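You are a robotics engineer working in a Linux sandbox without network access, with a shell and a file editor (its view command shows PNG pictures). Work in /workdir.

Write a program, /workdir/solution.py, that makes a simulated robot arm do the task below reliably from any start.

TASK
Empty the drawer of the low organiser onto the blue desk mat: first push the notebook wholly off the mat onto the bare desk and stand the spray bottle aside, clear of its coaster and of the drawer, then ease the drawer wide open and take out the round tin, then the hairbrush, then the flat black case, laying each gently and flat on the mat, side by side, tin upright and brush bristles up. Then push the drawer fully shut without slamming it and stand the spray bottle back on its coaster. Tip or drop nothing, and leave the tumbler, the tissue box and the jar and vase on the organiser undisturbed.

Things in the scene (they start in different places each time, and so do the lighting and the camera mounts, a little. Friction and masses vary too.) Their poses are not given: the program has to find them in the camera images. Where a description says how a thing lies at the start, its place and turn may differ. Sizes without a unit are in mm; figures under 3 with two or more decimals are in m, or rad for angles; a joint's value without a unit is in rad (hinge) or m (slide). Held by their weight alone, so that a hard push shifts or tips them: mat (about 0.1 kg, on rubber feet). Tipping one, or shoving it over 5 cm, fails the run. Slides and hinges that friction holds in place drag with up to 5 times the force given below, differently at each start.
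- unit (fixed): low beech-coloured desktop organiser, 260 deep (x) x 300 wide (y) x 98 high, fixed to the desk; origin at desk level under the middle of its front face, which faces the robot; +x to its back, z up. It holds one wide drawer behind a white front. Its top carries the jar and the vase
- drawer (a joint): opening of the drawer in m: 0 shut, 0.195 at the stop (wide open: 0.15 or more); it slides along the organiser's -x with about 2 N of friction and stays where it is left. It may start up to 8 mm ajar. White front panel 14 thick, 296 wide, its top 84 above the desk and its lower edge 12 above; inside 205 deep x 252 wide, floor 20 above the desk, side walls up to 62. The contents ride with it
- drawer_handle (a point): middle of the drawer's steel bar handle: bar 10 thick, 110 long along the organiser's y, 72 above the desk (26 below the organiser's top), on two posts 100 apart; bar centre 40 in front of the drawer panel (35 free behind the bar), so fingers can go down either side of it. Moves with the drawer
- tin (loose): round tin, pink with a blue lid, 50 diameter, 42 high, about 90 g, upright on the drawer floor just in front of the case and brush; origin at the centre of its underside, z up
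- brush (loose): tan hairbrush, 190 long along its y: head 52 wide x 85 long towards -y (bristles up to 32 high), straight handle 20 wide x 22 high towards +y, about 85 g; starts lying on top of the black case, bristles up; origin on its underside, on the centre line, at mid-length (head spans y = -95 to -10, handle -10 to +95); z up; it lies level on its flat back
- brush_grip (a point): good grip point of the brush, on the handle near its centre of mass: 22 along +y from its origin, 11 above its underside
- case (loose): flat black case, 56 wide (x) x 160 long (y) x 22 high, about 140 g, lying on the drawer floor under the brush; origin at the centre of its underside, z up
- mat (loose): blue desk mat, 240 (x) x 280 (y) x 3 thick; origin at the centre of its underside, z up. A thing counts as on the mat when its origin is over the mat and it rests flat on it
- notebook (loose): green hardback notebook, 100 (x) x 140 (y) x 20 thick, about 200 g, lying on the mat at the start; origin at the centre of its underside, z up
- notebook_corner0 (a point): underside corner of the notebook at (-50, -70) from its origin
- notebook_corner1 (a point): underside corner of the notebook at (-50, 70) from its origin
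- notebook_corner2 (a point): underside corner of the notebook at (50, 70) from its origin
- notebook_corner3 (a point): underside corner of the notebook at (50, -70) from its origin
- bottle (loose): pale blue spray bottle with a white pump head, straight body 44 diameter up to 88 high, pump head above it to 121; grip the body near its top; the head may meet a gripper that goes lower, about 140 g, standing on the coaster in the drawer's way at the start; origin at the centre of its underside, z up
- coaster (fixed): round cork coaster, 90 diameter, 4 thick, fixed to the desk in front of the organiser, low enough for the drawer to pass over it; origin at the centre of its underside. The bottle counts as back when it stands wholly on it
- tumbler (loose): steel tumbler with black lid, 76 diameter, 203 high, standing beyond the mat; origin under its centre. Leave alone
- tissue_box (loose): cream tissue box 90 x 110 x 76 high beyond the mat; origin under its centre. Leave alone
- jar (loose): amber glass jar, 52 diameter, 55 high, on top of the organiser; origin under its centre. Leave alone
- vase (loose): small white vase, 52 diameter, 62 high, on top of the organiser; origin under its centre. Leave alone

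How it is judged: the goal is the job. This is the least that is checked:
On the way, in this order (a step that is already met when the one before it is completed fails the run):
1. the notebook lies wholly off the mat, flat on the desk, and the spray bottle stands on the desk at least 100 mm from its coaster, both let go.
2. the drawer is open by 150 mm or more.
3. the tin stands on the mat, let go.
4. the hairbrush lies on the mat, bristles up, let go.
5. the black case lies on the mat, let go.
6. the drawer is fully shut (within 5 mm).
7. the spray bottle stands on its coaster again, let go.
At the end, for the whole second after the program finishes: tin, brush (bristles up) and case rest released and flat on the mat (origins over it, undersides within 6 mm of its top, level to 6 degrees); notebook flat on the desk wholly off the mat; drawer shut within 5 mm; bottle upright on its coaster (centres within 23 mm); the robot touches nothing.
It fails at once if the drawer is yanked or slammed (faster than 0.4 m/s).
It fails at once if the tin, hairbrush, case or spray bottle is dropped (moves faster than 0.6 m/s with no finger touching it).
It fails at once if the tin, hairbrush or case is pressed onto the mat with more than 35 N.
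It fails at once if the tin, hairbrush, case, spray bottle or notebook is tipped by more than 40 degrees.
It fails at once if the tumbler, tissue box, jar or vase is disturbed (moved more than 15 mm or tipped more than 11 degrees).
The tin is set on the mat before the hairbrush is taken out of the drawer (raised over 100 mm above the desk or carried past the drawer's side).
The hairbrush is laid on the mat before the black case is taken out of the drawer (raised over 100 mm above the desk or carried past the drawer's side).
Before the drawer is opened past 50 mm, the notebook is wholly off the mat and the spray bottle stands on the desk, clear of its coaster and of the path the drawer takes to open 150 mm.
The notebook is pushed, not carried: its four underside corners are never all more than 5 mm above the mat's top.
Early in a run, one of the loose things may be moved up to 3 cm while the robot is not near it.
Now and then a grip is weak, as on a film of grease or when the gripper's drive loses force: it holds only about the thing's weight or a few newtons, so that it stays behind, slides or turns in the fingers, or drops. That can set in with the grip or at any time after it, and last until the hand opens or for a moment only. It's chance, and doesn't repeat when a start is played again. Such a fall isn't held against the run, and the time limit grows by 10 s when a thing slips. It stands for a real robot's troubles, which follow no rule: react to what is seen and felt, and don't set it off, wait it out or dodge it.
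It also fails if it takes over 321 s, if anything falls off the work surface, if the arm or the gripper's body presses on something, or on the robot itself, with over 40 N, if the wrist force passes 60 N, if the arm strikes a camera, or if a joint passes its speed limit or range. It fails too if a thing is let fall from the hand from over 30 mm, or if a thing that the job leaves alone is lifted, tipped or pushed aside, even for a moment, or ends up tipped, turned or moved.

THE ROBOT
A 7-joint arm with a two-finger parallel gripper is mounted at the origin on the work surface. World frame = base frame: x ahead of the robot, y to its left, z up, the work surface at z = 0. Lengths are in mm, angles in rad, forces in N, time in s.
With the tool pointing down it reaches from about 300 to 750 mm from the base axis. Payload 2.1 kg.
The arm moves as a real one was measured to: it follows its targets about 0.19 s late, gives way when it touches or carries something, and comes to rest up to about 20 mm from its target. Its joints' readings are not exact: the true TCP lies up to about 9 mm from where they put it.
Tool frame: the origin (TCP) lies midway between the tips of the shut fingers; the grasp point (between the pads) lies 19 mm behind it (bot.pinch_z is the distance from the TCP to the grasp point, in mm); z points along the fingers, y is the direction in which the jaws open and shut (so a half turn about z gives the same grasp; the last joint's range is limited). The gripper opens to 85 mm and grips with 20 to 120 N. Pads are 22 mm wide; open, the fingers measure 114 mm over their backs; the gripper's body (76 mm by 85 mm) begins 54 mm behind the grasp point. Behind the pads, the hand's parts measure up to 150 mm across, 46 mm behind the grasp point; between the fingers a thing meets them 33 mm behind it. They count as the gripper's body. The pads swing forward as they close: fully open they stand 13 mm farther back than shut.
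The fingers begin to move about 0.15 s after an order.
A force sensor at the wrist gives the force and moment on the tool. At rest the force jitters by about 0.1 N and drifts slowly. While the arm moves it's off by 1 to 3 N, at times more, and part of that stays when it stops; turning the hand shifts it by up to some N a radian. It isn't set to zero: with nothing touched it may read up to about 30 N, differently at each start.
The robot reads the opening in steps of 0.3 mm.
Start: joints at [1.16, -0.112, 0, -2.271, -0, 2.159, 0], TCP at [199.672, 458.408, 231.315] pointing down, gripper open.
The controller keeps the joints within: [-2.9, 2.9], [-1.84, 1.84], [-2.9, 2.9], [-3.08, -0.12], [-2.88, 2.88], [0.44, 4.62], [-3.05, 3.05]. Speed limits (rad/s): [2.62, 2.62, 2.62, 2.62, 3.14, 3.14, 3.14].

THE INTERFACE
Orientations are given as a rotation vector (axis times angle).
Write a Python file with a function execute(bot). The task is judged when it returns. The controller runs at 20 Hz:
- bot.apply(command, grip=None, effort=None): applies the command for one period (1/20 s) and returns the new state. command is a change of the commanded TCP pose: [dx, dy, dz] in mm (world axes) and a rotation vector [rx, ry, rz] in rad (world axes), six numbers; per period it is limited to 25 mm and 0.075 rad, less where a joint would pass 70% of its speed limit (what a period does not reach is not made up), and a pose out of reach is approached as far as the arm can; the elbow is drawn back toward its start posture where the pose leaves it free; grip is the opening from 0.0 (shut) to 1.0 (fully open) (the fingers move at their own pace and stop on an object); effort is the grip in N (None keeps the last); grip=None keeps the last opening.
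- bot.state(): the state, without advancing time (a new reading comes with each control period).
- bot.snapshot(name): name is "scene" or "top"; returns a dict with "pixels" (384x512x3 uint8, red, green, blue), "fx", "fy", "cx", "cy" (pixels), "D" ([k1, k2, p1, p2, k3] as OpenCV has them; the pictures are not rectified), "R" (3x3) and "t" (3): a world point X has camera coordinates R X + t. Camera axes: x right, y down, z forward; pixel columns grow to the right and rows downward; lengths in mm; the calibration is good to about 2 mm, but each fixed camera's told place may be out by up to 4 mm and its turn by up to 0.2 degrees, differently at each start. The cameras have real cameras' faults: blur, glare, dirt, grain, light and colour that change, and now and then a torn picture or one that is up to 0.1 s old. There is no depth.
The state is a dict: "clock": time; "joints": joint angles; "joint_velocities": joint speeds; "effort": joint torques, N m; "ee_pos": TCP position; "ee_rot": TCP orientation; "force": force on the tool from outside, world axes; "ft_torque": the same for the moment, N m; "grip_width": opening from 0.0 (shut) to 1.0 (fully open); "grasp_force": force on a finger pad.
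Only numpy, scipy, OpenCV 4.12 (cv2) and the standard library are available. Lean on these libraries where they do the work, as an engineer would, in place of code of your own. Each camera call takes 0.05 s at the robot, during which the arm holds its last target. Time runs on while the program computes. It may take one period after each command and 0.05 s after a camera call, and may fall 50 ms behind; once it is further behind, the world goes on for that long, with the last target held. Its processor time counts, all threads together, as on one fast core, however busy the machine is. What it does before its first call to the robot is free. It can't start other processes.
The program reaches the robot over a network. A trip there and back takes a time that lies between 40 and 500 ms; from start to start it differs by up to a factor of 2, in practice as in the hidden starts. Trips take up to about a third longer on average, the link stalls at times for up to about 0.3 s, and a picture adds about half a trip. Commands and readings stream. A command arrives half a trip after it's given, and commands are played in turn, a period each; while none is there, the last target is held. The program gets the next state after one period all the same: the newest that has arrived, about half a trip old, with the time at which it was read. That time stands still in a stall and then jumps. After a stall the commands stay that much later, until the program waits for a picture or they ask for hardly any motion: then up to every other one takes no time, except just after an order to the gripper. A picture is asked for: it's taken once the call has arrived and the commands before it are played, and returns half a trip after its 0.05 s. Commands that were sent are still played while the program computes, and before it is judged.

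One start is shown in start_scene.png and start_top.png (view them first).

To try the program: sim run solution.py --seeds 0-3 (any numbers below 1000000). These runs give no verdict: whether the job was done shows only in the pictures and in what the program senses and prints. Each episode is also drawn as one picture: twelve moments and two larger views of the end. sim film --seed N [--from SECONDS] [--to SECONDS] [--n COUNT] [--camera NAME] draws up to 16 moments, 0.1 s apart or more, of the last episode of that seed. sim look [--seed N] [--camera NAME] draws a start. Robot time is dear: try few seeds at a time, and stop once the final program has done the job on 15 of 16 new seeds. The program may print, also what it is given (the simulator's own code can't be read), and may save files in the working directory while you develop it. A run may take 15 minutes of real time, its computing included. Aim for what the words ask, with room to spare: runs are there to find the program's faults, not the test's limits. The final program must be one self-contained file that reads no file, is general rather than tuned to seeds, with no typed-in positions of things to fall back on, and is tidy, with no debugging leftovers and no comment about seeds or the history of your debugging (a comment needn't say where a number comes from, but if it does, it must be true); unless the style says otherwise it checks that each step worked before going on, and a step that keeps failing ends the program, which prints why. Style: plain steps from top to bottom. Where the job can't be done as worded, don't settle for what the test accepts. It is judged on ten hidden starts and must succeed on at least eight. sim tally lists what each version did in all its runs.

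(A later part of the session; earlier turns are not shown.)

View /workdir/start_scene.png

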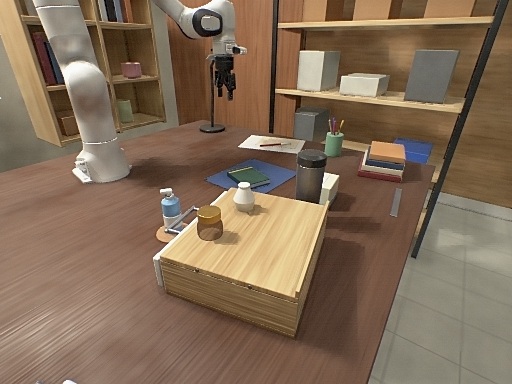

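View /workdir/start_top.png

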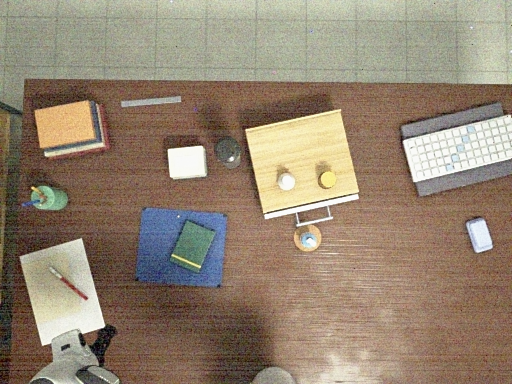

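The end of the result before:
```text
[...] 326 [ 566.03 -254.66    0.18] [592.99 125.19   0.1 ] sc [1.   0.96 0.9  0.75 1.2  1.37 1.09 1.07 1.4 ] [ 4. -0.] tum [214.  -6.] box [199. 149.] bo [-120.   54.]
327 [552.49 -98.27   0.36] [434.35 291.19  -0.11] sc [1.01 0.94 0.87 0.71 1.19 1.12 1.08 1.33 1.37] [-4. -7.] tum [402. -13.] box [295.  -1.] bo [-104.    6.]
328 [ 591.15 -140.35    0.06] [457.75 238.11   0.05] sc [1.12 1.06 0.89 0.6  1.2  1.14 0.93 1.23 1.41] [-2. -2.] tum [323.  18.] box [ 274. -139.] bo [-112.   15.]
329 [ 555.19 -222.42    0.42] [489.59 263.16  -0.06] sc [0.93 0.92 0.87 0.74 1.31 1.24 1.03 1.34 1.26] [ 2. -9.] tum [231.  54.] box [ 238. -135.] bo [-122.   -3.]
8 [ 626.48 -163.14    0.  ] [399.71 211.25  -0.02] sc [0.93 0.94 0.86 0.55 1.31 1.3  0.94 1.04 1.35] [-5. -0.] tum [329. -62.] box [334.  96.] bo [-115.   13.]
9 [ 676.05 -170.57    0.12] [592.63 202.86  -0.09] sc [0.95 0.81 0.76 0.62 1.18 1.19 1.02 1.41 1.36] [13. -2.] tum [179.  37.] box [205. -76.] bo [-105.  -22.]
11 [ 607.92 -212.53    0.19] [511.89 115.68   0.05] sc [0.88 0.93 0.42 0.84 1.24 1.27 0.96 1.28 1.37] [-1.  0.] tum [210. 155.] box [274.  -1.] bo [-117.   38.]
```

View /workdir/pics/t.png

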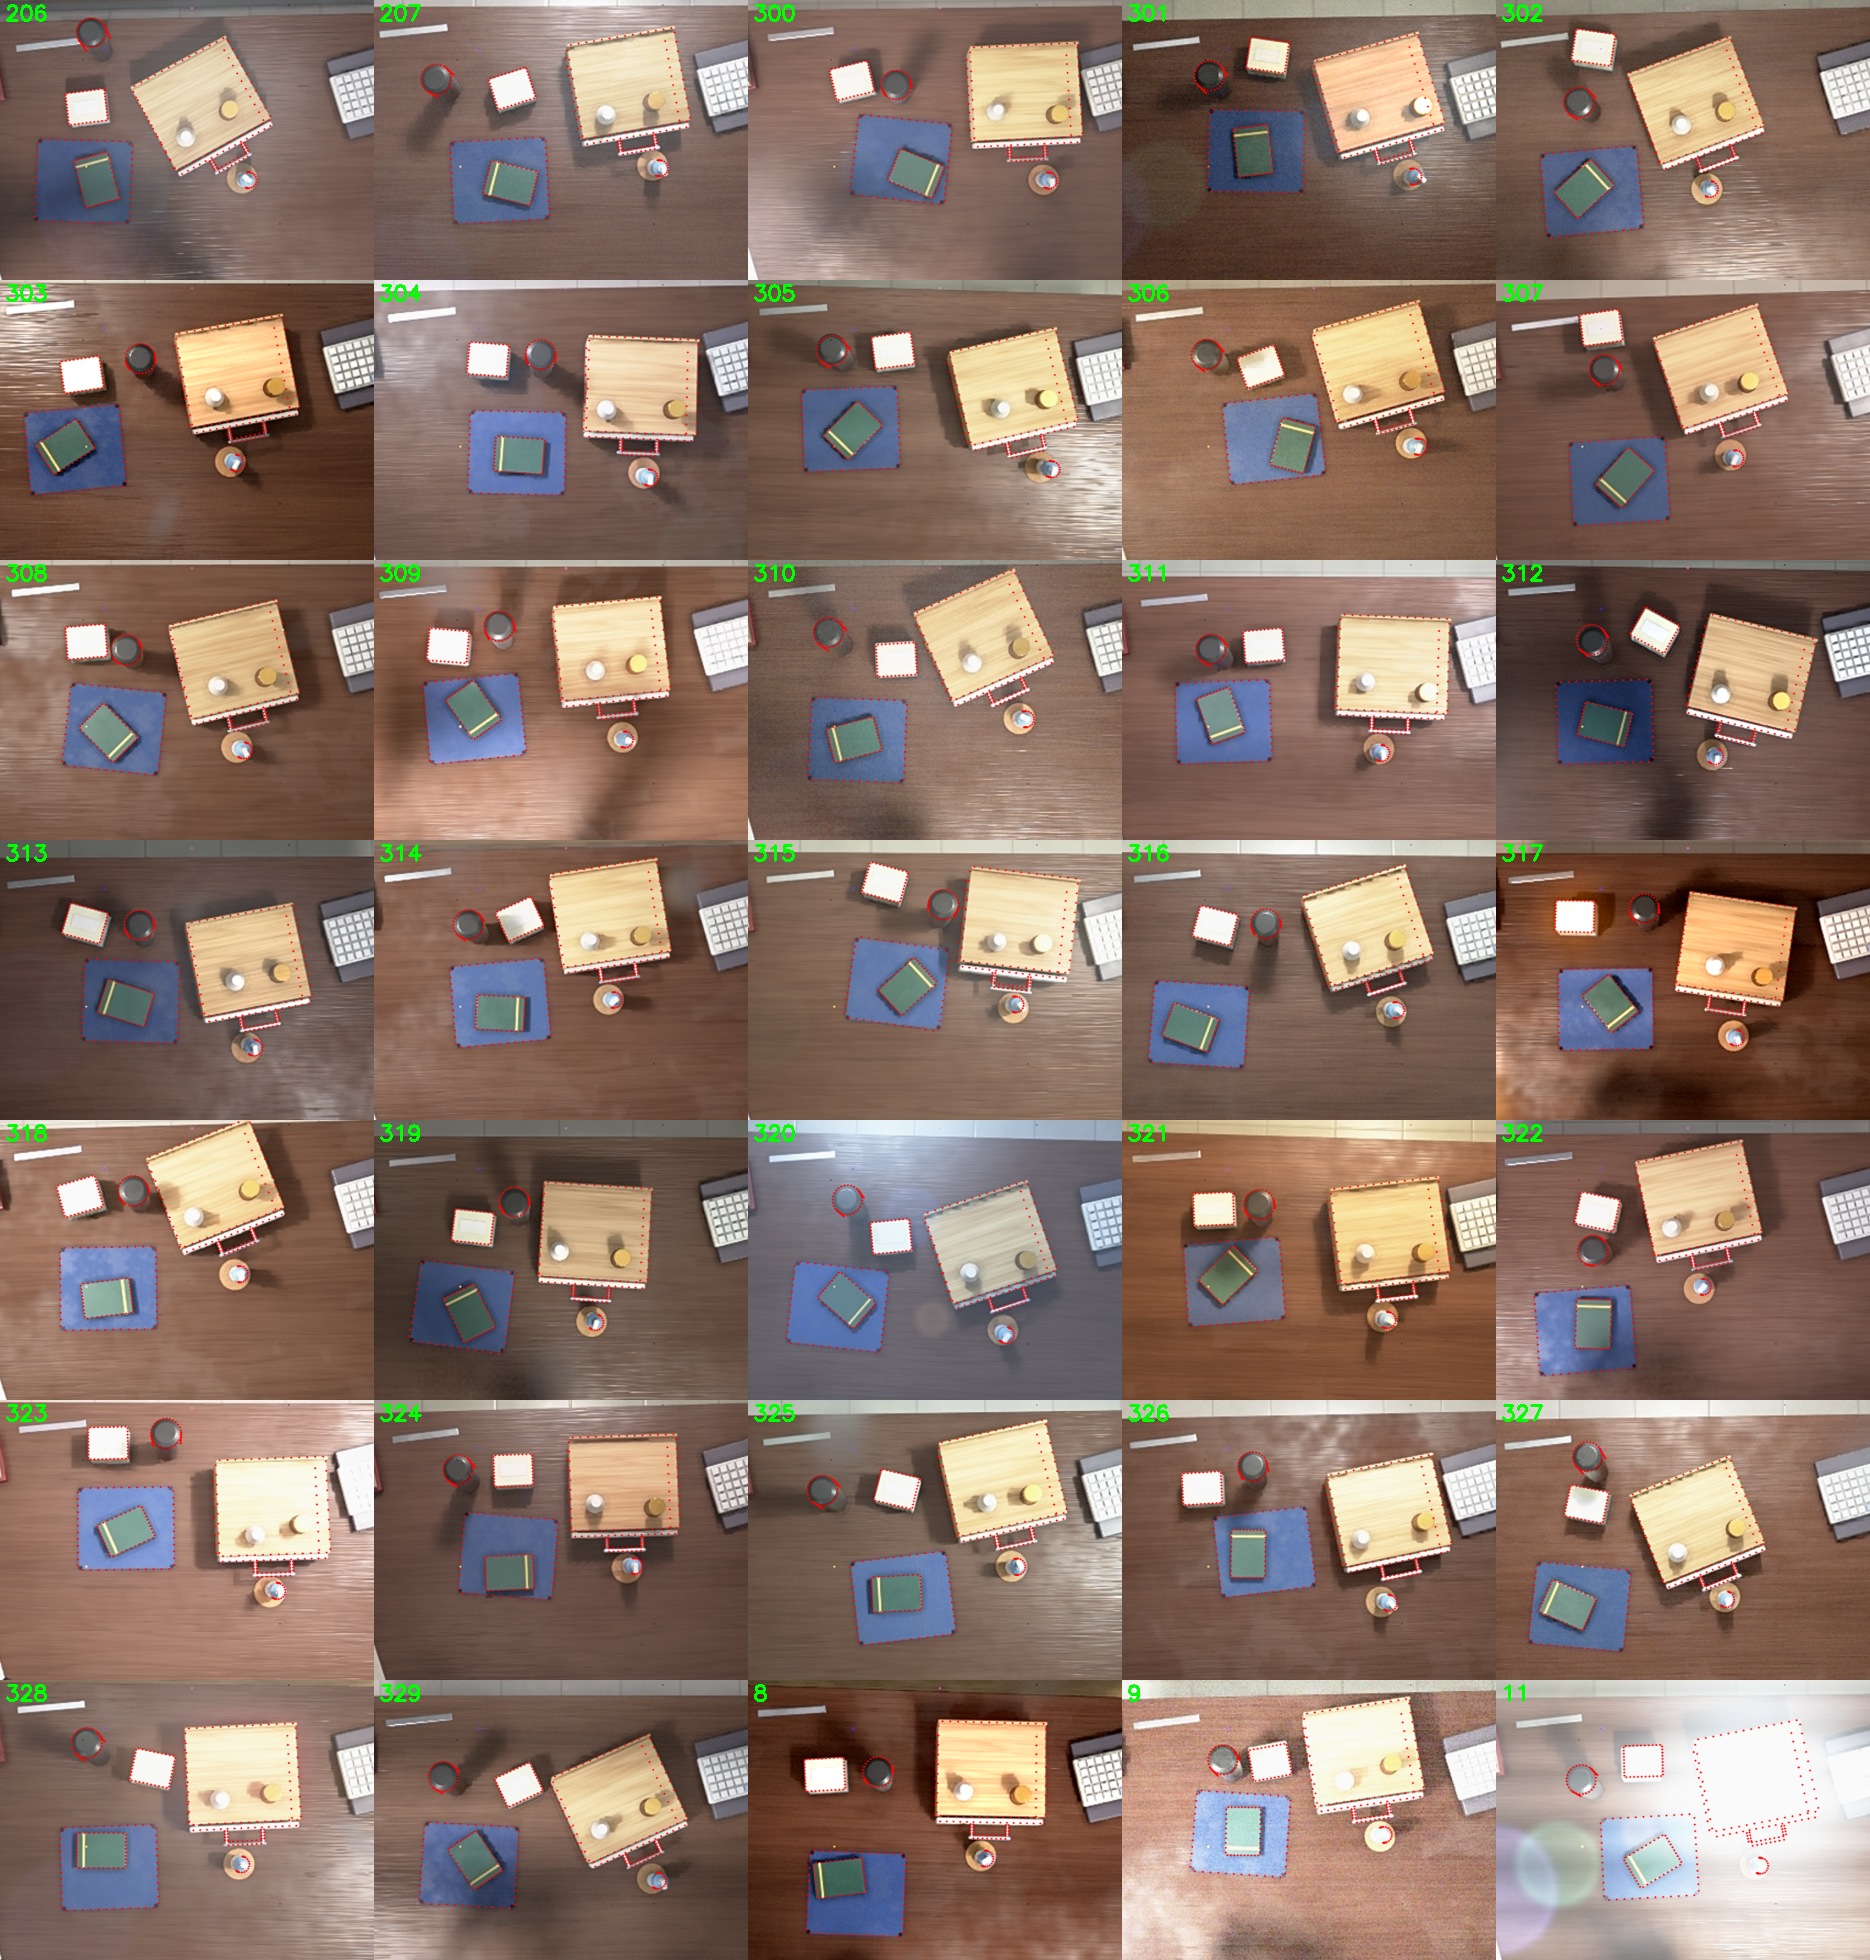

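```bash
cd /workdir && cat p_head.py p_vis.py p_arm.py p_job.py | grep -v '#DBG' > solution.py && python -m py_compile solution.py && md5sum solution.py && grep -n 'DBG\|SIDE\b' solution.py; cat solution.py | sed -n 1,470p
```

```bash
cd /workdir && sed -n 470,1000p solution.py; sim tally; cat ends.py
```

```text
05802deee73bdeabb9f025d25271db28  solution.py
"""Empty the organiser's drawer onto the desk mat, then shut it and put the bottle back.

Things are found by fitting their outlines to both cameras' pictures. The cameras are
lined up with the arm by touching the desk and the organiser. Every step is checked in
new pictures and tried again if it did not work.

Lengths are in mm, angles in rad, forces in N. A pose is (x, y, yaw) on the desk.
"""
from collections import deque
from copy import copy
from dataclasses import dataclass
from itertools import product

import cv2
import numpy as np
from scipy.spatial.transform import Rotation

TRIES = 4
SEEN = 0.5                      # the least score at which a thing counts as seen
MAT_TOP, COASTER_TOP, DRAWER_FLOOR = 3, 4, 20
PANEL_X, BAR_X = -14, -54       # drawer's front face and handle bar, in the drawer's frame
PAD_HALF_WIDTH = 11
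TRAVEL_Z = 190                  # fingertips above the bottle, the jar and the vase
DOWN = np.array([0, 0, -1.0])


class Failure(Exception):
    """The job cannot go on."""


class Setback(Exception):
    """This attempt at a step did not work; another one may."""


# ---------------------------------------------------------------- plane geometry

def turn(yaw):
    return np.array([[np.cos(yaw), -np.sin(yaw)], [np.sin(yaw), np.cos(yaw)]])


def to_world(pose, points):
    return np.asarray(points, float) @ turn(pose[2]).T + pose[:2]


def to_local(pose, points):
    return (np.asarray(points, float) - pose[:2]) @ turn(pose[2])


def moved(pose, x, y, yaw=0.0):
    """The pose that lies at (x, y, yaw) in the frame of the given one."""
    return np.array([*to_world(pose, (x, y)), pose[2] + yaw])


def wrap(angle, period=2 * np.pi):
    return (angle + period / 2) % period - period / 2


def heading(yaw):
    return np.array([np.cos(yaw), np.sin(yaw), np.zeros_like(yaw)])


def corners(size_x, size_y):
    return np.array([[-1, -1], [-1, 1], [1, 1], [1, -1]]) * [size_x / 2, size_y / 2]


def distance_to_box(pose, size, points):
    """From the nearest of the points to a rectangle centred on the pose; below 0 inside it."""
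    beyond = np.abs(to_local(pose, points)) - np.divide(size, 2)
    return np.min(np.linalg.norm(beyond.clip(0), axis=1) + beyond.max(axis=1).clip(None, 0))


# ---------------------------------------------------------------- outlines
# An outline has a row for each edge point: its place (3), its outward normal (3), and the
# weights (4) on red, green, blue and colourfulness of a measure that is higher inside than outside.

BLUE = (-1, 0, 1, 0)
SKY = (-0.6, 0.1, 1, 0)
GREEN = (-0.5, 1, -0.5, 0)
WOOD = (0.8, 0.6, -0.9, 0)
CORK = (1, 0.3, -1, 0)
TAN = (1, 0.2, -0.8, 0)
GREY = (-1.2, 0.3, 0.7, 0)
LIGHT = (0.2, 0.4, 0.2, 0)
BLACK = (-0.25, -0.25, -0.25, -1)


def line(start, end, outward, colour, count=10):
    return np.c_[np.linspace(start, end, count), np.tile([*outward, *colour], (count, 1))]


def sides(half_x, y0, y1, z, colour, count=10, x=0):
    """Both long edges of a level strip that runs along y."""
    return np.vstack([line((x + k * half_x, y0, z), (x + k * half_x, y1, z), (k, 0, 0), colour, count)
                      for k in (-1, 1)])


def ends(half_y, x0, x1, z, colour, count=10, y=0):
    """Both long edges of a level strip that runs along x."""
    return np.vstack([line((x0, y + k * half_y, z), (x1, y + k * half_y, z), (0, k, 0), colour, count)
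                      for k in (-1, 1)])


def rectangle(size_x, size_y, z, colour, count=10):
    x, y = size_x / 2, size_y / 2
    return np.vstack([sides(x, -0.9 * y, 0.9 * y, z, colour, count),
                      ends(y, -0.9 * x, 0.9 * x, z, colour, count)])


def arc(radius, z, colour, count=28, half_angle=np.pi):
    angles = np.linspace(-half_angle, half_angle, 2 * count + 1)[1::2]
    outward = np.c_[np.cos(angles), np.sin(angles), np.zeros(count)]
    return np.c_[radius * outward + [0, 0, z], outward, np.tile(colour, (count, 1))]


def flanks(radius, z0, z1, colour, count=8):
    """The two upright edges of a cylinder that is seen along +x."""
    return np.vstack([line((0, k * radius, z0), (0, k * radius, z1), (0, k, 0), colour, count)
                      for k in (-1, 1)])


@dataclass
class Shape:
    name: str
    outline: np.ndarray
    step: float             # spacing of the coarse search
    round: bool = False     # alike from all sides: its +x is turned away from the camera
    skirt: float = 0        # sides as coloured as the top: edges facing the camera show this much lower
    plain: bool = False     # known by being of one even colour, whatever lies round it


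MAT = Shape("mat", rectangle(240, 280, MAT_TOP, BLUE, 12), 20)
NOTEBOOK = Shape("notebook", rectangle(100, 140, 20, GREEN), 10)
COASTER = Shape("coaster", arc(45, COASTER_TOP, CORK), 5, round=True)
TISSUE_BOX = Shape("tissue box", rectangle(90, 110, 76, LIGHT), 12)
TUMBLER = Shape("tumbler", np.vstack([arc(38, 203, GREY), flanks(38, 90, 200, GREY)]), 6, round=True)
BOTTLE = Shape("spray bottle", np.vstack([arc(22, 86, BLUE, 10, np.pi / 2), flanks(22, 50, 86, BLUE)]),
               4, round=True)
TIN = Shape("tin", arc(25, 42, SKY), 4, round=True)
CASE = Shape("case", np.vstack([sides(28, -72, 72, 22, BLACK, 12), ends(80, -22, 22, 22, BLACK, 7)]),
             7, skirt=22)
CASE_TOP = Shape("case", CASE.outline, 4, plain=True)
BRUSH = Shape("hairbrush", np.vstack([
    sides(26, -88, -17, 16, TAN, 8),
    line((-20, -95, 16), (20, -95, 16), (0, -1, 0), TAN, 4),
    line((-23, -10, 16), (-15, -10, 16), (0, 1, 0), TAN, 2),
    line((15, -10, 16), (23, -10, 16), (0, 1, 0), TAN, 2),
    sides(10, -2, 86, 18, TAN),
    line((-4, 95, 18), (4, 95, 18), (0, 1, 0), TAN, 3)]), 7, skirt=13)
DRAWER = Shape("drawer", np.vstack([
    line((PANEL_X, -140, 84), (PANEL_X, 140, 84), (-1, 0, 0), LIGHT, 16),
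    sides(5, -45, 45, 72, LIGHT, 8, x=BAR_X),
    ends(4, -45, -20, 72, LIGHT, 4, y=-50),
    ends(4, -45, -20, 72, LIGHT, 4, y=50)]), 4)
CARCASS = Shape("organiser", np.vstack([
    ends(150, 10, 250, 0, WOOD), ends(150, 10, 250, 98, WOOD),
    line((1, -140, 98), (1, 140, 98), (-1, 0, 0), WOOD, 14),
    line((261, -140, 108), (261, 140, 108), (1, 0, 0), WOOD, 14)]), 20)
SHUT_ORGANISER = Shape("organiser", np.vstack([CARCASS.outline, DRAWER.outline]), 4)


# ---------------------------------------------------------------- seeing

class View:
    """One camera's picture: the median of a few frames, which drops grain and torn frames."""

    def __init__(self, shots, shift):
        camera = shots[0]
        K = np.array([[camera["fx"], 0, camera["cx"]], [0, camera["fy"], camera["cy"]], [0, 0, 1]])
        R = np.asarray(camera["R"])
        self.eye = -R.T @ camera["t"] + [*shift, 0]
        self.projection = (K @ np.c_[R, -R @ self.eye]).astype(np.float32)

        image = np.median([shot["pixels"] for shot in shots], axis=0).astype(np.float32)
        image = cv2.GaussianBlur(cv2.undistort(image, K, np.asarray(camera["D"], float)), (0, 0), 0.6)
        image = np.dstack([image, np.ptp(image, axis=2)])
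        # Even out the contrast, so that dim and glare-washed parts count like well lit ones.
        detail = image - cv2.blur(image, (61, 61))
        self.image = detail / (1 + 0.3 * cv2.blur(np.abs(detail[..., 1]), (61, 61)))[..., None]

    def pixels(self, points, poses, lift=0.0):
        """Columns and rows, each (poses, points), of a thing's points at each of its poses."""
        P, cos, sin = self.projection, np.cos(poses[:, 2:]), np.sin(poses[:, 2:])
        matrices = np.stack([cos * P[:, 0] + sin * P[:, 1], cos * P[:, 1] - sin * P[:, 0],
                             np.broadcast_to(P[:, 2], (len(poses), 3)),
                             poses[:, :2] @ P[:, :2].T + P[:, 3]], axis=-1).astype(np.float32)
        seen = matrices @ np.c_[points, np.ones(len(points))].T.astype(np.float32)
        u, v, w = (seen[:, i] + P[i, 2] * np.float32(lift) for i in range(3))
        return u / w, v / w

    def blank(self, pose, *extents):
        """Ignore the part of the picture that a box covers, given its x, y and z extents."""
        points = np.vstack(self.pixels(np.array(list(product(*extents))), pose[None])).T
        cv2.fillConvexPoly(self.image, cv2.convexHull(points.round().astype(np.int32)), (np.nan,) * 4)

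    def since(self, earlier):
        """A view of only what has changed since an earlier one."""
        change = copy(self)
        change.image = self.image - earlier.image
        return change

    def contrast(self, shape, poses, base, gap):
        """The colour step across each edge point at each pose, in units of a faint edge."""
        points, outward, colour = np.split(shape.outline, (3, 6), axis=1)
        away = poses[:, :2] - self.eye[:2]
        bearing = np.arctan2(away[:, 1], away[:, 0])
        if shape.round:
            poses = np.c_[poses[:, :2], bearing]
        if shape.skirt:
            along_sight = heading(bearing - poses[:, 2]).T @ outward.T
            base = base - shape.skirt * (along_sight < 0)
        inside, outside = (cv2.remap(self.image, *self.pixels(points + side * outward, poses, base),
                                     cv2.INTER_LINEAR, borderMode=cv2.BORDER_REPLICATE)
                           for side in (-gap, gap))
        if shape.plain:
            own = np.nan_to_num(inside).sum(axis=1) / np.isfinite(inside).sum(axis=1).clip(1)
            outside, inside = (np.linalg.norm(part - own[:, None], axis=2) for part in (outside, inside))
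            return np.nan_to_num(outside - inside) / 2
        return np.nan_to_num(np.einsum("nmc,mc->nm", inside - outside, colour.astype(np.float32)))


def share_seen(view, shape, poses, base, gap, squash=np.tanh):
    """The share of the outline that shows at each pose."""
    return np.concatenate([squash(view.contrast(shape, batch, base, gap)).mean(axis=1)
                           for batch in np.array_split(poses, len(poses) // 2000 + 1)])


def match(views, *arguments):
    """A score over the views, in which one clear view outweighs two vague ones."""
    return sum(np.clip(share_seen(view, *arguments), 0, None) ** 2 for view in views)


def poses_around(shape, pose, span, step):
    """A grid of poses out to +-span in the pose's frame, whose outlines lie a step apart."""
    steps = (step, step, step / np.abs(shape.outline[:, :2]).max())
    counts = np.round(np.divide(span, steps) * [1, 1, not shape.round])
    axes = [np.arange(-n, n + 1) * size for n, size in zip(counts, steps)]
    grid = np.stack(np.meshgrid(*axes), axis=-1).reshape(-1, 3)
    return np.c_[to_world(pose, grid[:, :2]), pose[2] + grid[:, 2]]


def refine(views, shape, pose, base):
    """Close in on the best pose near the given one, on ever finer grids."""
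    radius, step = np.abs(shape.outline[:, :2]).max(), shape.step
    while step > 0.4:
        poses = poses_around(shape, pose, 1.5 * step * np.array([1, 1, 1 / radius]), step / 2)
        pose = poses[match(views, shape, poses, base, max(step / 2, 2), np.arcsinh).argmax()]
        step /= 2
    return pose


def fit(views, shape, around, span, base=0):
    """The best pose within +-span of a pose, and its score: about 1 if one camera sees it whole."""
    poses = poses_around(shape, around, span, shape.step)
    scores = match(views, shape, poses, base, 0.7 * shape.step)
    peaks = []
    for _ in range(4):
        peak = poses[scores.argmax()]
        peaks.append(refine(views, shape, peak, base))
        near = np.linalg.norm(poses[:, :2] - peak[:2], axis=1) < 2 * shape.step
        scores[near & (np.abs(poses[:, 2] - peak[2]) < 0.5)] = -1
    peaks = np.array(peaks)
    within = np.all(np.abs(to_local(around, peaks[:, :2])) <= np.add(span[:2], shape.step), axis=1)
    scores = within * np.sqrt(match(views, shape, peaks, base, min(shape.step, 8)))
    return peaks[scores.argmax()], scores.max()


def find(views, shape, around, span, base=0):
    pose, score = fit(views, shape, around, span, base)
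    if score < SEEN:
        raise Setback(f"cannot see the {shape.name}")
    return pose


# ---------------------------------------------------------------- moving

# The arm's links as (offset along x, offset along z, twist in degrees), and a rough model
# of its give and its joints' friction.
LINKS = [(0, 333, 0), (0, 0, -90), (0, 316, 90), (82.5, 0, 90), (-82.5, 384, -90), (0, 0, 90), (88, 107, 90)]
JOINT_STIFFNESS = np.diag([40, 30, 50, 25, 35, 25, 10])     # N m/rad
FLANGE_STIFFNESS = np.diag([400, 400, 400, 15, 15, 15])     # N/m and N m/rad
JOINT_FRICTION = np.array([0.45, 0.85, 0.72, 0.8, 0.57, 0.6, 0.42])    # N m
TO_METRES = np.array([1e-3, 1e-3, 1e-3, 1, 1, 1])


def jacobians(state):
    """The Jacobians of the TCP and of the flange, in metres."""
    frame, origin, axes, origins = np.eye(3), np.zeros(3), [], []
    turns = Rotation.from_euler("XZ", np.c_[np.radians(LINKS)[:, 2], state["joints"]]).as_matrix()
    for (along_x, along_z, _), rotation in zip(LINKS, turns):
        frame = frame @ rotation
        origin = origin + along_x * (frame @ rotation.T)[:, 0] + along_z * frame[:, 2]
        axes.append(frame[:, 2])
        origins.append(origin)
    return [np.c_[np.cross(axes, (point - origins) / 1000), axes].T for point in (state["ee_pos"], origin)]


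class Arm:
    """Leads the hand, pointing down, along a path and makes up for the arm's friction and sag."""

    PERIOD = 0.05
    LAG = 6     # periods until a command shows in the readings

    def __init__(self, bot):
        self.bot = bot
        self.state = bot.state()
        self.periods = 0            # commands sent so far
        self.desk_z = 0.0           # the height that the arm reads with its fingertips on the desk
        self.home = self.target = self.position
        self.yaw = Rotation.from_rotvec(self.state["ee_rot"]).as_euler("ZYX")[0]
        self.trail = deque([(self.target, self.yaw)] * self.LAG, maxlen=self.LAG)
        self.forces = deque([self.state["force"]], maxlen=4)
        self.rest_force, self.force_limit = self.force, np.inf      # the guard of the latest move
        self.slack = np.zeros(7)    # which way each joint was last driven, from -1 to 1
        self.lead = np.zeros(6)     # the part of the command that is there for friction and present error
        self.held_width = None      # set while the hand carries something
        self.free_width = None      # the opening that frees what the fingers were closed on

    @property
    def position(self):
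        return self.state["ee_pos"] - [0, 0, self.desk_z]

    @property
    def width(self):
        return 85 * self.state["grip_width"]

    @property
    def force(self):
        return np.mean(self.forces, axis=0)

    def send(self, command=np.zeros(6), grip=None, effort=None):
        """One control period."""
        self.state = self.bot.apply(command, grip, effort)
        self.periods += 1
        self.trail.append((self.target, self.yaw))
        self.forces.append(self.state["force"])
        if self.held_width and self.width < self.held_width - 6:
            self.held_width = None
            raise Setback("it slipped out of the fingers")

    def following_error(self):
        """The hand's error across its path, where the lag plays no part. Zero during fast moves."""
        due, due_yaw = self.trail[0]
        error, path = due - self.position, self.target - due
        if np.linalg.norm(path) > 30:
            return np.zeros(6)
        if np.linalg.norm(path) > 0.5:
            error -= path * (error @ path) / (path @ path)
        tilt = (Rotation.from_euler("ZX", [due_yaw, np.pi])
                * Rotation.from_rotvec(self.state["ee_rot"]).inv()).as_rotvec()
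        tilt[2] *= abs(self.yaw - due_yaw) < 0.01
        return np.r_[np.clip(error, -5, 5), np.clip(tilt, -0.02, 0.02)]

    def friction_lead(self, motion):
        """How far the command must run ahead of the hand to overcome the joints' friction."""
        tool, flange = jacobians(self.state)
        joint_motion = np.linalg.pinv(tool) @ (motion * TO_METRES)
        self.slack = np.clip(self.slack + np.clip(joint_motion / 0.0005, -0.7, 0.7), -1, 1)
        stiffness = JOINT_STIFFNESS + flange.T @ FLANGE_STIFFNESS @ flange
        return tool @ np.linalg.solve(stiffness, JOINT_FRICTION * self.slack) / TO_METRES

    def step(self, target, yaw, trim=True):
        """Advance the target by one period; with trim, also correct the following error."""
        motion = np.r_[target - self.target, 0, 0, yaw - self.yaw]
        self.target, self.yaw = target, yaw
        error = trim * self.following_error()
        friction = 0.75 * self.friction_lead(motion + 0.1 * error)      # the full lead makes the arm hunt
        before, self.lead = self.lead, friction + 0.4 * error
        self.send(motion + 0.05 * error + self.lead - before)

    def wait(self, periods):
        for _ in range(periods):
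            self.send()

    def check_force(self):
        if np.linalg.norm(self.force - self.rest_force) > self.force_limit:
            raise Setback("the hand met something")

    def settle(self, tolerance=1.8):
        """Trim until the hand rests on its target, for two seconds at most."""
        close = 0
        for _ in range(40):
            self.step(self.target, self.yaw)
            self.check_force()
            close = close + 1 if np.linalg.norm(self.target - self.position) < tolerance else 0
            if close == 3:
                break

    def relax(self):
        """Take the target back to where the hand is, so that it stops pressing."""
        back = self.position - self.target
        self.trail.extend([(self.position, self.yaw)] * self.LAG)
        self.target = self.position
        parts = int(np.linalg.norm(back) / 12) + 1
        for _ in range(parts):
            self.send(np.r_[back / parts, 0, 0, 0])

    def move(self, goal, yaw=None, speed=150, limit=20, trim=True, swing=False):
        """Move smoothly in a straight line, or in a swing round the base. Stops if it meets a force."""
        start, goal = self.target, np.asarray(goal, float)
        start_yaw, yaw = self.yaw, self.yaw if yaw is None else yaw
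        first, last = np.log(complex(*start[:2])), np.log(complex(*goal[:2]))   # log radius and bearing

        def path(shares):
            points = start + shares[:, None] * (goal - start)
            if swing:
                spiral = np.exp(first + shares * (last - first))
                points[:, 0], points[:, 1] = spiral.real, spiral.imag
            return points

        length = np.linalg.norm(np.diff(path(np.linspace(0, 1, 9)), axis=0), axis=1).sum()
        wrist_turn = abs(yaw - start_yaw - (last - first).imag)
        seconds = max(length / speed, np.sqrt(length / 200), abs(yaw - start_yaw) / 0.85, wrist_turn / 1.25)
        shares = (1 - np.cos(np.linspace(0, np.pi, int(seconds / self.PERIOD) + 2)[1:])) / 2
        self.rest_force, self.force_limit = self.force, limit
        for point, share in zip(path(shares), shares):
            self.step(point, start_yaw + share * (yaw - start_yaw), trim)
            self.check_force()

    def move_z(self, z, **options):
        self.move([*self.target[:2], z], **options)

    def travel(self, xy, yaw=None):
        """Rise to the travel height and swing over to a place."""
        if self.target[2] < TRAVEL_Z - 1:
            self.move_z(TRAVEL_Z)
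        self.move([*xy, TRAVEL_Z], yaw, speed=280, swing=True)

    def creep(self, direction, reach, force, speed):
        """Creep along a direction until something resists. Returns the hand's place there, or None."""
        self.wait(4)
        start, rest, contact = self.position, self.force, None
        give = 20 + 2.5 * force     # how far the target may get ahead of a hand that is held up
        for _ in range(int((reach + give) / (speed * self.PERIOD))):
            if (self.position - start) @ direction >= reach:
                break
            if (rest - self.state["force"]) @ direction > force:
                self.wait(3)
                if (rest - self.force) @ direction > force:
                    contact = self.position
                    break
            self.step(self.target + direction * speed * self.PERIOD, self.yaw)
        self.relax()
        return contact

    def feel(self, direction, reach, force=4, speed=14):
        """Creep up to something that must be there."""
        contact = self.creep(direction, reach, force, speed)
        if contact is None:
            raise Setback("felt nothing where something should be")
        return contact

    def draw_back(self, direction):
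        """Leave a surface that was felt along a direction, and let the force die away."""
        self.move(self.target - 20 * direction, limit=40)
        self.wait(6)

    def touch_desk(self):
        """Feel for the desk with the shut fingers and count heights from there."""
        height = self.feel(DOWN, 40)[2]
        self.desk_z += height
        self.target = self.target - [0, 0, height]
        self.draw_back(DOWN)

    def order_fingers(self, width, effort=None):
        self.send(grip=width / 85, effort=effort)

    def set_fingers(self, width, effort=None):
        """Ease the fingers to an opening and wait until they stand still."""
        for part in np.linspace(self.width, width, int(abs(width - self.width) / 4) + 2)[1:]:
            self.order_fingers(np.clip(part, 0, 85), effort)
```

```text
            self.order_fingers(np.clip(part, 0, 85), effort)
        self.wait(6)
        for _ in range(20):
            before = self.width
            self.wait(3)
            if abs(self.width - before) < 0.4:
                break


def pad_rise(width):
    """How far the fingertips stand above the TCP at an opening."""
    return 13 * (width / 85) * (width - 36) / (85 - 36)


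class Cameras:
    """Takes pictures with the arm drawn back to where it started."""

    NAMES = ("top", "scene")

    def __init__(self, bot, arm):
        self.bot, self.arm = bot, arm
        self.shifts = [np.zeros(2) for _ in self.NAMES]     # corrections to the cameras' told places
        self.shots, self.taken_at = [], None                # the latest pictures, and when they were taken

    def look(self, past=None):
        """Both cameras' views, new if the arm has acted since the last ones.

        What the organiser at the pose `past` hides is blanked out.
        """
        if self.arm.periods != self.taken_at:
            if np.linalg.norm(self.arm.target[:2] - self.arm.home[:2]) > 1:
                self.arm.travel(self.arm.home[:2])
                self.arm.wait(4)
            self.shots = [[self.bot.snapshot(name) for _ in range(3)] for name in self.NAMES]
            self.taken_at = self.arm.periods
        views = [View(shots, shift) for shots, shift in zip(self.shots, self.shifts)]
        if past is not None:
            for view in views:
                view.blank(past, (0, 260), (-150, 150), (0, 98))
        return views


# ---------------------------------------------------------------- gripping

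def reach_down(arm, xy, yaw, z, opening):
    """Bring the TCP straight down to the height z over a place."""
    arm.order_fingers(opening)
    arm.travel(xy, yaw)
    arm.move_z(z + 55, speed=110, limit=8)
    arm.settle(2.5)
    arm.move_z(z, speed=45, limit=6)
    arm.settle()
    if np.linalg.norm(arm.target - arm.position) > 6:
        raise Setback("the hand did not get to its place")


def close_on(arm, width):
    """Grip a thing of the given width, and check that it is held firmly."""
    arm.free_width = arm.width
    arm.set_fingers(width - 16, effort=50)
    if abs(arm.width - width) > 6:
        raise Setback(f"the fingers closed to {arm.width:.0f} mm on a thing {width} mm wide")
    check_grip(arm)
    arm.held_width = arm.width


def check_grip(arm):
    if arm.state["grasp_force"] < 15:
        raise Setback("the grip is weak")


def lift(arm, z, speed):
    """Raise the thing in the hand, and check that it is still held firmly."""
    arm.move_z(z, speed=speed, limit=8)
    arm.wait(6)
    check_grip(arm)


def let_go(arm):
    """Open the fingers and draw them slowly up from round the thing."""
    arm.held_width = None
    arm.set_fingers(arm.free_width)
    arm.free_width = None
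    arm.move_z(arm.target[2] + 45, speed=60, limit=35)


def set_down(arm, z):
    """Lower the thing in the hand until it is felt to land, with the TCP near z, and let it go."""
    arm.move_z(z + 16, speed=60, limit=8)
    arm.settle(2.5)
    arm.feel(DOWN, 30, force=3)
    let_go(arm)


def back_off(arm):
    """After a setback: stop, put down what is still held, and free the fingers."""
    holding, arm.held_width = arm.held_width, None
    arm.relax()
    if holding:
        arm.creep(DOWN, arm.position[2], force=4, speed=18)
    if arm.free_width:
        let_go(arm)
    elif arm.target[2] < TRAVEL_Z - 45:
        arm.move_z(arm.target[2] + 45, speed=60, limit=35)


def attempt(what, step, arm, *arguments):
    """Run a step until it works, and return what it returns."""
    for _ in range(TRIES):
        try:
            return step(arm, *arguments)
        except Setback as setback:
            reason = setback
            print(f"Trying to {what}: {reason}.")
        back_off(arm)
    raise Failure(f"could not {what}: {reason}")


# ---------------------------------------------------------------- the organiser and its drawer

IN_REACH = np.array([550.0, 0, 0]), (240, 400, 0.75)     # the middle and the span of a search


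def find_obstacles(views, mat):
    """The poses of the tumbler and the tissue box, which stand beyond the mat."""
    return [find(views, shape, moved(mat, 320, 0), (190, 280, np.pi / 2)) for shape in (TUMBLER, TISSUE_BOX)]


def push_drawer_home(arm, unit, opening):
    """Push on the drawer's front, beside the handle, until it stops. Returns the front's x there."""
    shut, y, z = PANEL_X - PAD_HALF_WIDTH, 110, 68
    arm.order_fingers(0, effort=60)
    arm.travel(to_world(unit, (shut - opening - 20, y)), unit[2])
    arm.move_z(z, speed=110, limit=8)
    arm.settle(2.5)
    if opening > 20:
        arm.move([*to_world(unit, (shut - 12, y)), z], speed=50, limit=25, trim=False)
        contact = arm.feel(heading(unit[2]), 55, force=7, speed=20)     # on top of the drawer's drag
    else:
        contact = arm.feel(heading(unit[2]), 55, force=14, speed=20)    # more than it can drag
    arm.draw_back(heading(unit[2]))
    return to_local(unit, contact[:2])[0] + PAD_HALF_WIDTH


def feel_organiser(arm, cameras):
    """Find the organiser, then touch the desk, its front and its side. Returns its pose as felt."""
    views = cameras.look()
    unit = find(views, CARCASS, *IN_REACH)
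    unit = find(views, SHUT_ORGANISER, unit, (28, 16, 0.04))
    views = cameras.look(past=unit)
    obstacles = find_obstacles(views, find(views, MAT, *IN_REACH))

    arm.order_fingers(0, effort=60)
    arm.travel(to_world(unit, (-200, 110)), unit[2])
    arm.move_z(22, speed=110)
    arm.touch_desk()

    front = push_drawer_home(arm, unit, 8)

    def room_beside(side):
        hand = to_world(unit, (12, side * 190))
        return min(780 - np.linalg.norm(hand), *(np.linalg.norm(hand - pose[:2]) - 125 for pose in obstacles))

    side = max((1, -1), key=room_beside)
    outward = heading(unit[2] + side * np.pi / 2)
    arm.travel(to_world(unit, (12, side * 190)), unit[2] + np.pi / 2)
    arm.move_z(84, speed=110, limit=8)
    arm.settle(2.5)
    contact = arm.feel(-outward, 50, speed=20)
    arm.draw_back(-outward)
    middle = to_local(unit, contact[:2])[1] - side * (150 + PAD_HALF_WIDTH)

    felt = moved(unit, front - PANEL_X, middle)
    if np.linalg.norm(felt[:2] - unit[:2]) > 24:
        raise Setback("the organiser was not felt near where it was seen")
    return felt


def line_up_cameras(cameras, unit):
    """Shift each camera so that it sees the organiser where the arm felt it."""
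    for shift, view in zip(cameras.shifts, cameras.look()):
        pose, seen = fit([view], SHUT_ORGANISER, unit, (20, 20, 0.02))
        if seen > 0.25:
            shift += to_world(unit, (0, 75)) - to_world(pose, (0, 75))


def drawer_opening(cameras, unit):
    drawer = find(cameras.look(past=unit), DRAWER, moved(unit, -100, 0), (104, 0, 0))
    return -to_local(unit, drawer[:2])[0]


def open_drawer(arm, cameras, unit):
    """Pull the drawer by its bar to just short of its stop."""
    opening = drawer_opening(cameras, unit)
    z = 59
    reach_down(arm, to_world(unit, (BAR_X - opening, 0)), unit[2] + np.pi / 2, z, 32)
    close_on(arm, 10)
    arm.move([*to_world(unit, (BAR_X - 190, 0)), z], speed=50, limit=25, trim=False)
    arm.wait(8)
    to_go = to_local(unit, arm.position[:2])[0] - (BAR_X - 189)
    arm.creep(-heading(unit[2]), to_go, force=5, speed=16)
    let_go(arm)
    opening = drawer_opening(cameras, unit)
    if opening < 180:
        raise Setback(f"the drawer is only {opening:.0f} mm open")


def shut_drawer(arm, cameras, unit):
    felt_gap = PANEL_X - push_drawer_home(arm, unit, drawer_opening(cameras, unit))
    seen_gap = drawer_opening(cameras, unit)
    if felt_gap > 3 or seen_gap > 6:
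        raise Setback(f"the drawer is still {max(felt_gap, seen_gap):.0f} mm open")


# ---------------------------------------------------------------- the notebook

CLEAR_OF_MAT = 12


def gap_to_mat(mat, notebook):
    """How far the notebook is from the mat, along the axis that parts them most; below 0 on overlap."""
    gaps = []
    for one, size, other, other_size in ((mat, (240, 280), notebook, (100, 140)),
                                         (notebook, (100, 140), mat, (240, 280))):
        points = to_local(one, to_world(other, corners(*other_size)))
        gaps += [*(points.min(axis=0) - np.divide(size, 2)), *(-points.max(axis=0) - np.divide(size, 2))]
    return max(gaps)


def room_for_hand(track, places, unit, tumbler, tissue_box):
    """The least gap between the hand, at these places along the track, and the things that stand up."""
    hand = to_world(track, list(product(places, (-32, 0, 32))))     # discs of radius 40 cover the gripper
    wrist = to_world(track, [(x + 39, -39) for x in places])        # and the bulge on the wrist above it
    return min(distance_to_box(moved(unit, 123, 0), (274, 300), hand),
               distance_to_box(tissue_box, (90, 110), hand),
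               np.linalg.norm(np.vstack([hand, wrist]) - tumbler[:2], axis=1).min() - 45) - 40


def plan_push(unit, mat, notebook, obstacles):
    """The next push, as its start, end and hand yaw.

    That is the best push over the mat's near edge or, where things stand too close to the
    notebook for that, a nudge that makes room for one.
    """
    def penalty(*shortfalls):
        return sum(max(shortfall, 0) for shortfall in shortfalls)

    def push(pose, slant, length):
        track = np.array([*pose[:2], mat[2] + slant])       # the push runs along its -x
        behind = to_local(track, to_world(pose, corners(100, 140)))[:, 0].max() + PAD_HALF_WIDTH
        places = np.linspace(behind + 14, behind - length, 6)
        start, end = to_world(track, [(places[0], 0), (places[-1], 0)])
        room = room_for_hand(track, places, unit, *obstacles)
        cost = (length + 200 * abs(wrap(track[2] - pose[2], np.pi / 2))
                + 10 * penalty(25 - room, np.linalg.norm(start) - 740, 310 - np.linalg.norm(end))
                + 200 * penalty(12 - room))
        return cost, np.array([*to_world(track, (-length, 0)), pose[2]]), (start, end, track[2])

    def pushes_off(pose):
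        for slant in np.radians(np.arange(-48, 49, 4)):
            trailing = to_local(mat, to_world(pose, corners(100, 140)))[:, 0].max()
            length = (trailing + 120 + 40 + 35 * abs(np.sin(slant))) / np.cos(slant)
            cost, landing, plan = push(pose, slant, length)
            into_drawer_path = 260 - to_local(unit, landing[:2])[1]
            beside_mat = abs(to_local(mat, landing[:2])[1]) - 140
            yield cost + 15 * penalty(into_drawer_path, beside_mat), plan

    options = list(pushes_off(notebook))
    for slant, length in product(np.radians(np.arange(-90, 91, 10)), (45, 90)):
        cost, landing, plan = push(notebook, slant, length)
        options.append((150 + cost + min(later for later, _ in pushes_off(landing)), plan))
    return min(options, key=lambda option: option[0])[1]


def push_notebook_off(arm, cameras, unit):
    """Push the notebook onto the desk in front of the mat. Returns the mat's pose."""
    views = cameras.look(past=unit)
    mat = find(views, MAT, *IN_REACH)
    notebook = find(views, NOTEBOOK, moved(mat, -70, 0), (180, 160, np.pi / 2), MAT_TOP)
    if gap_to_mat(mat, notebook) > CLEAR_OF_MAT:
        return mat
    obstacles = find_obstacles(views, mat)
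    start, end, yaw = plan_push(unit, mat, notebook, obstacles)

    spread = 46     # two fingers, a little apart, keep the notebook from swinging aside
    z = 10 - pad_rise(spread)
    reach_down(arm, start, yaw, z, spread)
    arm.move([*end, z], speed=60, limit=15)
    arm.wait(6)
    arm.move(arm.target + 12 * heading(yaw) + [0, 0, 4])

    views = cameras.look(past=unit)
    mat = find(views, MAT, mat, (40, 40, 0.2))
    notebook = find(views, NOTEBOOK, np.array([*end, yaw]), (200, 120, np.pi / 2))
    if gap_to_mat(mat, notebook) <= CLEAR_OF_MAT:
        raise Setback("the notebook is not clear of the mat")
    return mat


# ---------------------------------------------------------------- the bottle

def find_bottle(arm, cameras, unit):
    return find(cameras.look(past=unit), BOTTLE, moved(unit, -230, -100), (180, 220, 0), 2)[:2]


def find_coaster(cameras, unit, stood):
    """The empty coaster's middle or, if it does not show, the place on it where the bottle stood."""
    pose, score = fit(cameras.look(past=unit), COASTER, np.array([*stood, 0]), (45, 45, 0))
    return pose[:2] if score > SEEN else stood


def place_aside(unit, coaster):
    """A place for the bottle in easy reach, clear of the drawer and of the hand that pulls it."""
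    places = np.array(list(product(range(-400, -100, 5), range(-300, -110, 5))))
    places = to_world(unit, places[(places[:, 1] <= -235) | (places[:, 0] <= -295)])
    off_reach = np.clip(np.abs(np.linalg.norm(places, axis=1) - 470) - 110, 0, None)
    return places[np.argmin(np.linalg.norm(places - coaster, axis=1) + 10 * off_reach)]


def move_bottle(arm, cameras, unit, coaster, goal):
    """Carry the bottle, just above the desk, from wherever it stands to the goal."""
    def base(xy):
        return COASTER_TOP * (np.linalg.norm(xy - coaster) < 55)

    grip_z = 71     # as low on the body as the pump head allows
    bottle = find_bottle(arm, cameras, unit)
    reach_down(arm, bottle, unit[2], base(bottle) + grip_z, 85)
    close_on(arm, 44)
    lift(arm, grip_z + 24, speed=30)
    arm.move([*goal, grip_z + 24], speed=55, limit=8)
    set_down(arm, base(goal) + grip_z)
    miss = np.linalg.norm(find_bottle(arm, cameras, unit) - goal)
    if miss > 13:
        raise Setback(f"the bottle stands {miss:.0f} mm from its place")


# ---------------------------------------------------------------- the drawer's contents

@dataclass
class Item:
    shape: Shape
    span: tuple         # of the search for it in the drawer
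    width: float        # between the fingers
    opening: float      # of the fingers, to go round it
    grip_y: float       # of the grip, in the item's frame
    grip_z: float       # of the TCP, above the item's underside
    raised: float       # by what it lies on in the drawer
    slot: float         # its y on the mat


THE_TIN = Item(TIN, (76, 100, 0), width=50, opening=74, grip_y=0, grip_z=8, raised=0, slot=97)
THE_BRUSH = Item(BRUSH, (65, 50, np.pi), width=20, opening=46, grip_y=22, grip_z=4.5, raised=22, slot=10)
THE_CASE = Item(CASE, (45, 45, 0.6), width=56, opening=79, grip_y=0, grip_z=1.5, raised=0, slot=-80)
CARRY_Z = 78    # of an item's underside: over the drawer's side walls


def sharpen(views, item, pose, base):
    """The case's shadow is as dark as the case, so its pose is finished on its even top."""
    return fit(views, CASE_TOP, pose, (12, 44, 0.1), base)[0] if item is THE_CASE else pose


def locate(views, earlier, item, unit, mat):
    """An item's pose and the height it lies at: in the drawer or, after a slip, on the way to the mat."""
    base = DRAWER_FLOOR + item.raised
    pose, score = fit(views, item.shape, moved(unit, -94, 0), item.span, base)

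    changes = [view.since(before) for view, before in zip(views, earlier)]
    for view in changes:
        view.blank(unit, (-209, 0), (-136, 136), (12, 62))
    mat_middle = to_local(unit, mat[:2])
    halfway = (mat_middle + (-100, 260)) / 2
    span = (*(np.abs(mat_middle - halfway) + 130), 1.3)
    outside, outside_score = fit(changes, item.shape, moved(unit, *halfway, -np.pi / 4), span)

    if outside_score > max(score, 0.8):
        pose, base = outside, MAT_TOP * np.all(np.abs(to_local(mat, outside[:2])) < (120, 140))
    elif score < SEEN:
        raise Setback(f"cannot see the {item.shape.name}")
    return sharpen(views, item, pose, base), base


def in_slot(item, pose, mat):
    """Whether the item lies at its place on the mat, lengthwise beside the others."""
    skew = 0 if item.shape.round else wrap(pose[2] - mat[2] + np.pi / 2, np.pi)
    x, y = to_local(mat, pose[:2])
    return abs(x) < 22 and abs(y - item.slot) < 14 and abs(skew) < 0.2


def lay_on_mat(arm, cameras, unit, mat, item, earlier):
    """Take an item to its place on the mat. `earlier` are views from before it was first touched."""
    views = cameras.look(past=unit)
    mat = find(views, MAT, mat, (40, 40, 0.1))
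    pose, base = locate(views, earlier, item, unit, mat)
    if in_slot(item, pose, mat):
        return
    if item.shape.round:
        yaw = pose[2] = unit[2]
    else:
        yaw = wrap(pose[2] + np.pi / 4, np.pi) + np.pi / 4     # jaws across it, in the wrist's range
    grip = to_world(pose, (0, item.grip_y))

    if item.raised:     # it may have slid off what it lay on, so feel for its support
        reach_down(arm, grip, yaw, base + 8, item.opening)
        base = arm.feel(DOWN, 40, force=3)[2] + pad_rise(item.opening)
        arm.move_z(base + item.grip_z)
        arm.settle()
    else:
        reach_down(arm, grip, yaw, base + item.grip_z, item.opening)
    close_on(arm, item.width)

    z = CARRY_Z + item.grip_z
    lift(arm, z, speed=45)
    x, y = to_local(unit, grip)
    arm.move([*to_world(unit, (x, max(y, 275))), z], speed=110, limit=10)    # out to where it can turn
    goal = np.array([*to_world(mat, (0, item.slot)), pose[2] + mat[2] - yaw])
    arm.move([*to_world(goal, (0, item.grip_y)), z], mat[2], speed=110, limit=10)
    set_down(arm, MAT_TOP + item.grip_z)

    views = cameras.look(past=unit)
    laid = sharpen(views, item, find(views, item.shape, goal, (30, 30, 0.3), MAT_TOP), MAT_TOP)
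    if not in_slot(item, laid, mat):
        raise Setback(f"the {item.shape.name} does not lie in its place")


# ---------------------------------------------------------------- the job

def execute(bot):
    arm = Arm(bot)
    cameras = Cameras(bot, arm)
    try:
        unit = attempt("find the organiser", feel_organiser, arm, cameras)
        line_up_cameras(cameras, unit)
        mat = attempt("push the notebook off the mat", push_notebook_off, arm, cameras, unit)
        stood = attempt("find the bottle", find_bottle, arm, cameras, unit)
        attempt("stand the bottle aside", move_bottle, arm, cameras, unit, stood, place_aside(unit, stood))
        coaster = find_coaster(cameras, unit, stood)
        attempt("open the drawer", open_drawer, arm, cameras, unit)
        for item in (THE_TIN, THE_BRUSH, THE_CASE):
            earlier = cameras.look(past=unit)
            attempt(f"lay out the {item.shape.name}", lay_on_mat, arm, cameras, unit, mat, item, earlier)
        attempt("shut the drawer", shut_drawer, arm, cameras, unit)
        attempt("put the bottle back", move_bottle, arm, cameras, unit, coaster, coaster)
    except (Failure, Setback) as reason:
        print(f"Stopped: {reason}.")
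    else:
        print("Done: every step was checked.")
versions 1-1: 12 runs
version 2, probe.py: 1 runs, on seeds 0; peak wrist force 13 N, highest fall 0 mm, largest shift of a thing to be left alone 0 mm
version 3, dev.py: 1 runs, on seeds 0; peak wrist force 14 N, highest fall 0 mm, largest shift of a thing to be left alone 0 mm
version 4, dev.py: 1 runs, on seeds 0; peak wrist force 21 N, highest fall 0 mm, largest shift of a thing to be left alone 0 mm
version 5, dev.py: 3 runs, on seeds 8-9,11; peak wrist force 29 N, highest fall 6 mm, largest shift of a thing to be left alone 0 mm
version 6, dev.py: 4 runs, on seeds 1-3,11; peak wrist force 31 N, highest fall 0 mm, largest shift of a thing to be left alone 0 mm
version 7, dev.py: 2 runs, on seeds 4-5; peak wrist force 23 N, highest fall 60 mm, largest shift of a thing to be left alone 0 mm
version 8, dev.py: 2 runs, on seeds 0,8; peak wrist force 19 N, highest fall 0 mm, largest shift of a thing to be left alone 0 mm
version 9, solution.py: 4 runs, on seeds 100-103; peak wrist force 19 N, highest fall 0 mm, largest shift of a thing to be left alone 0 mm
version 10, dev.py: 1 runs, on seeds 102; peak wrist force 19 N, highest fall 0 mm, largest shift of a thing to be left alone 0 mm
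version 11, solution.py: 5 runs, on seeds 102,104-107; peak wrist force 22 N, highest fall 0 mm, largest shift of a thing to be left alone 0 mm
version 12, solution.py: 8 runs, on seeds 200-207; peak wrist force 22 N, highest fall 1 mm, largest shift of a thing to be left alone 0 mm
version 13, grab.py: 32 runs, on seeds 206-207,300-329; peak wrist force 0 N, highest fall 0 mm, largest shift of a thing to be left alone 0 mm
The program as it stands hasn't run.
import cv2,numpy as np,sys,glob,os
ims=[]
for s in sys.argv[1:]:
    im=cv2.imread(max(glob.glob(f'pics/film_*_{s}.png'),key=os.path.getmtime))[675:]
    im=np.hstack([cv2.resize(im[110:430,100:500],None,fx=1.25,fy=1.25),cv2.resize(im[130:450,700:1050],None,fx=1.25,fy=1.25)]); cv2.putText(im,s,(5,25),0,.9,(0,0,255),2); ims.append(im)
if len(ims)%2: ims.append(ims[0]*0)
cv2.imwrite('pics/t.png',np.vstack([np.hstack(ims[i:i+2]) for i in range(0,len(ims),2)]))
```

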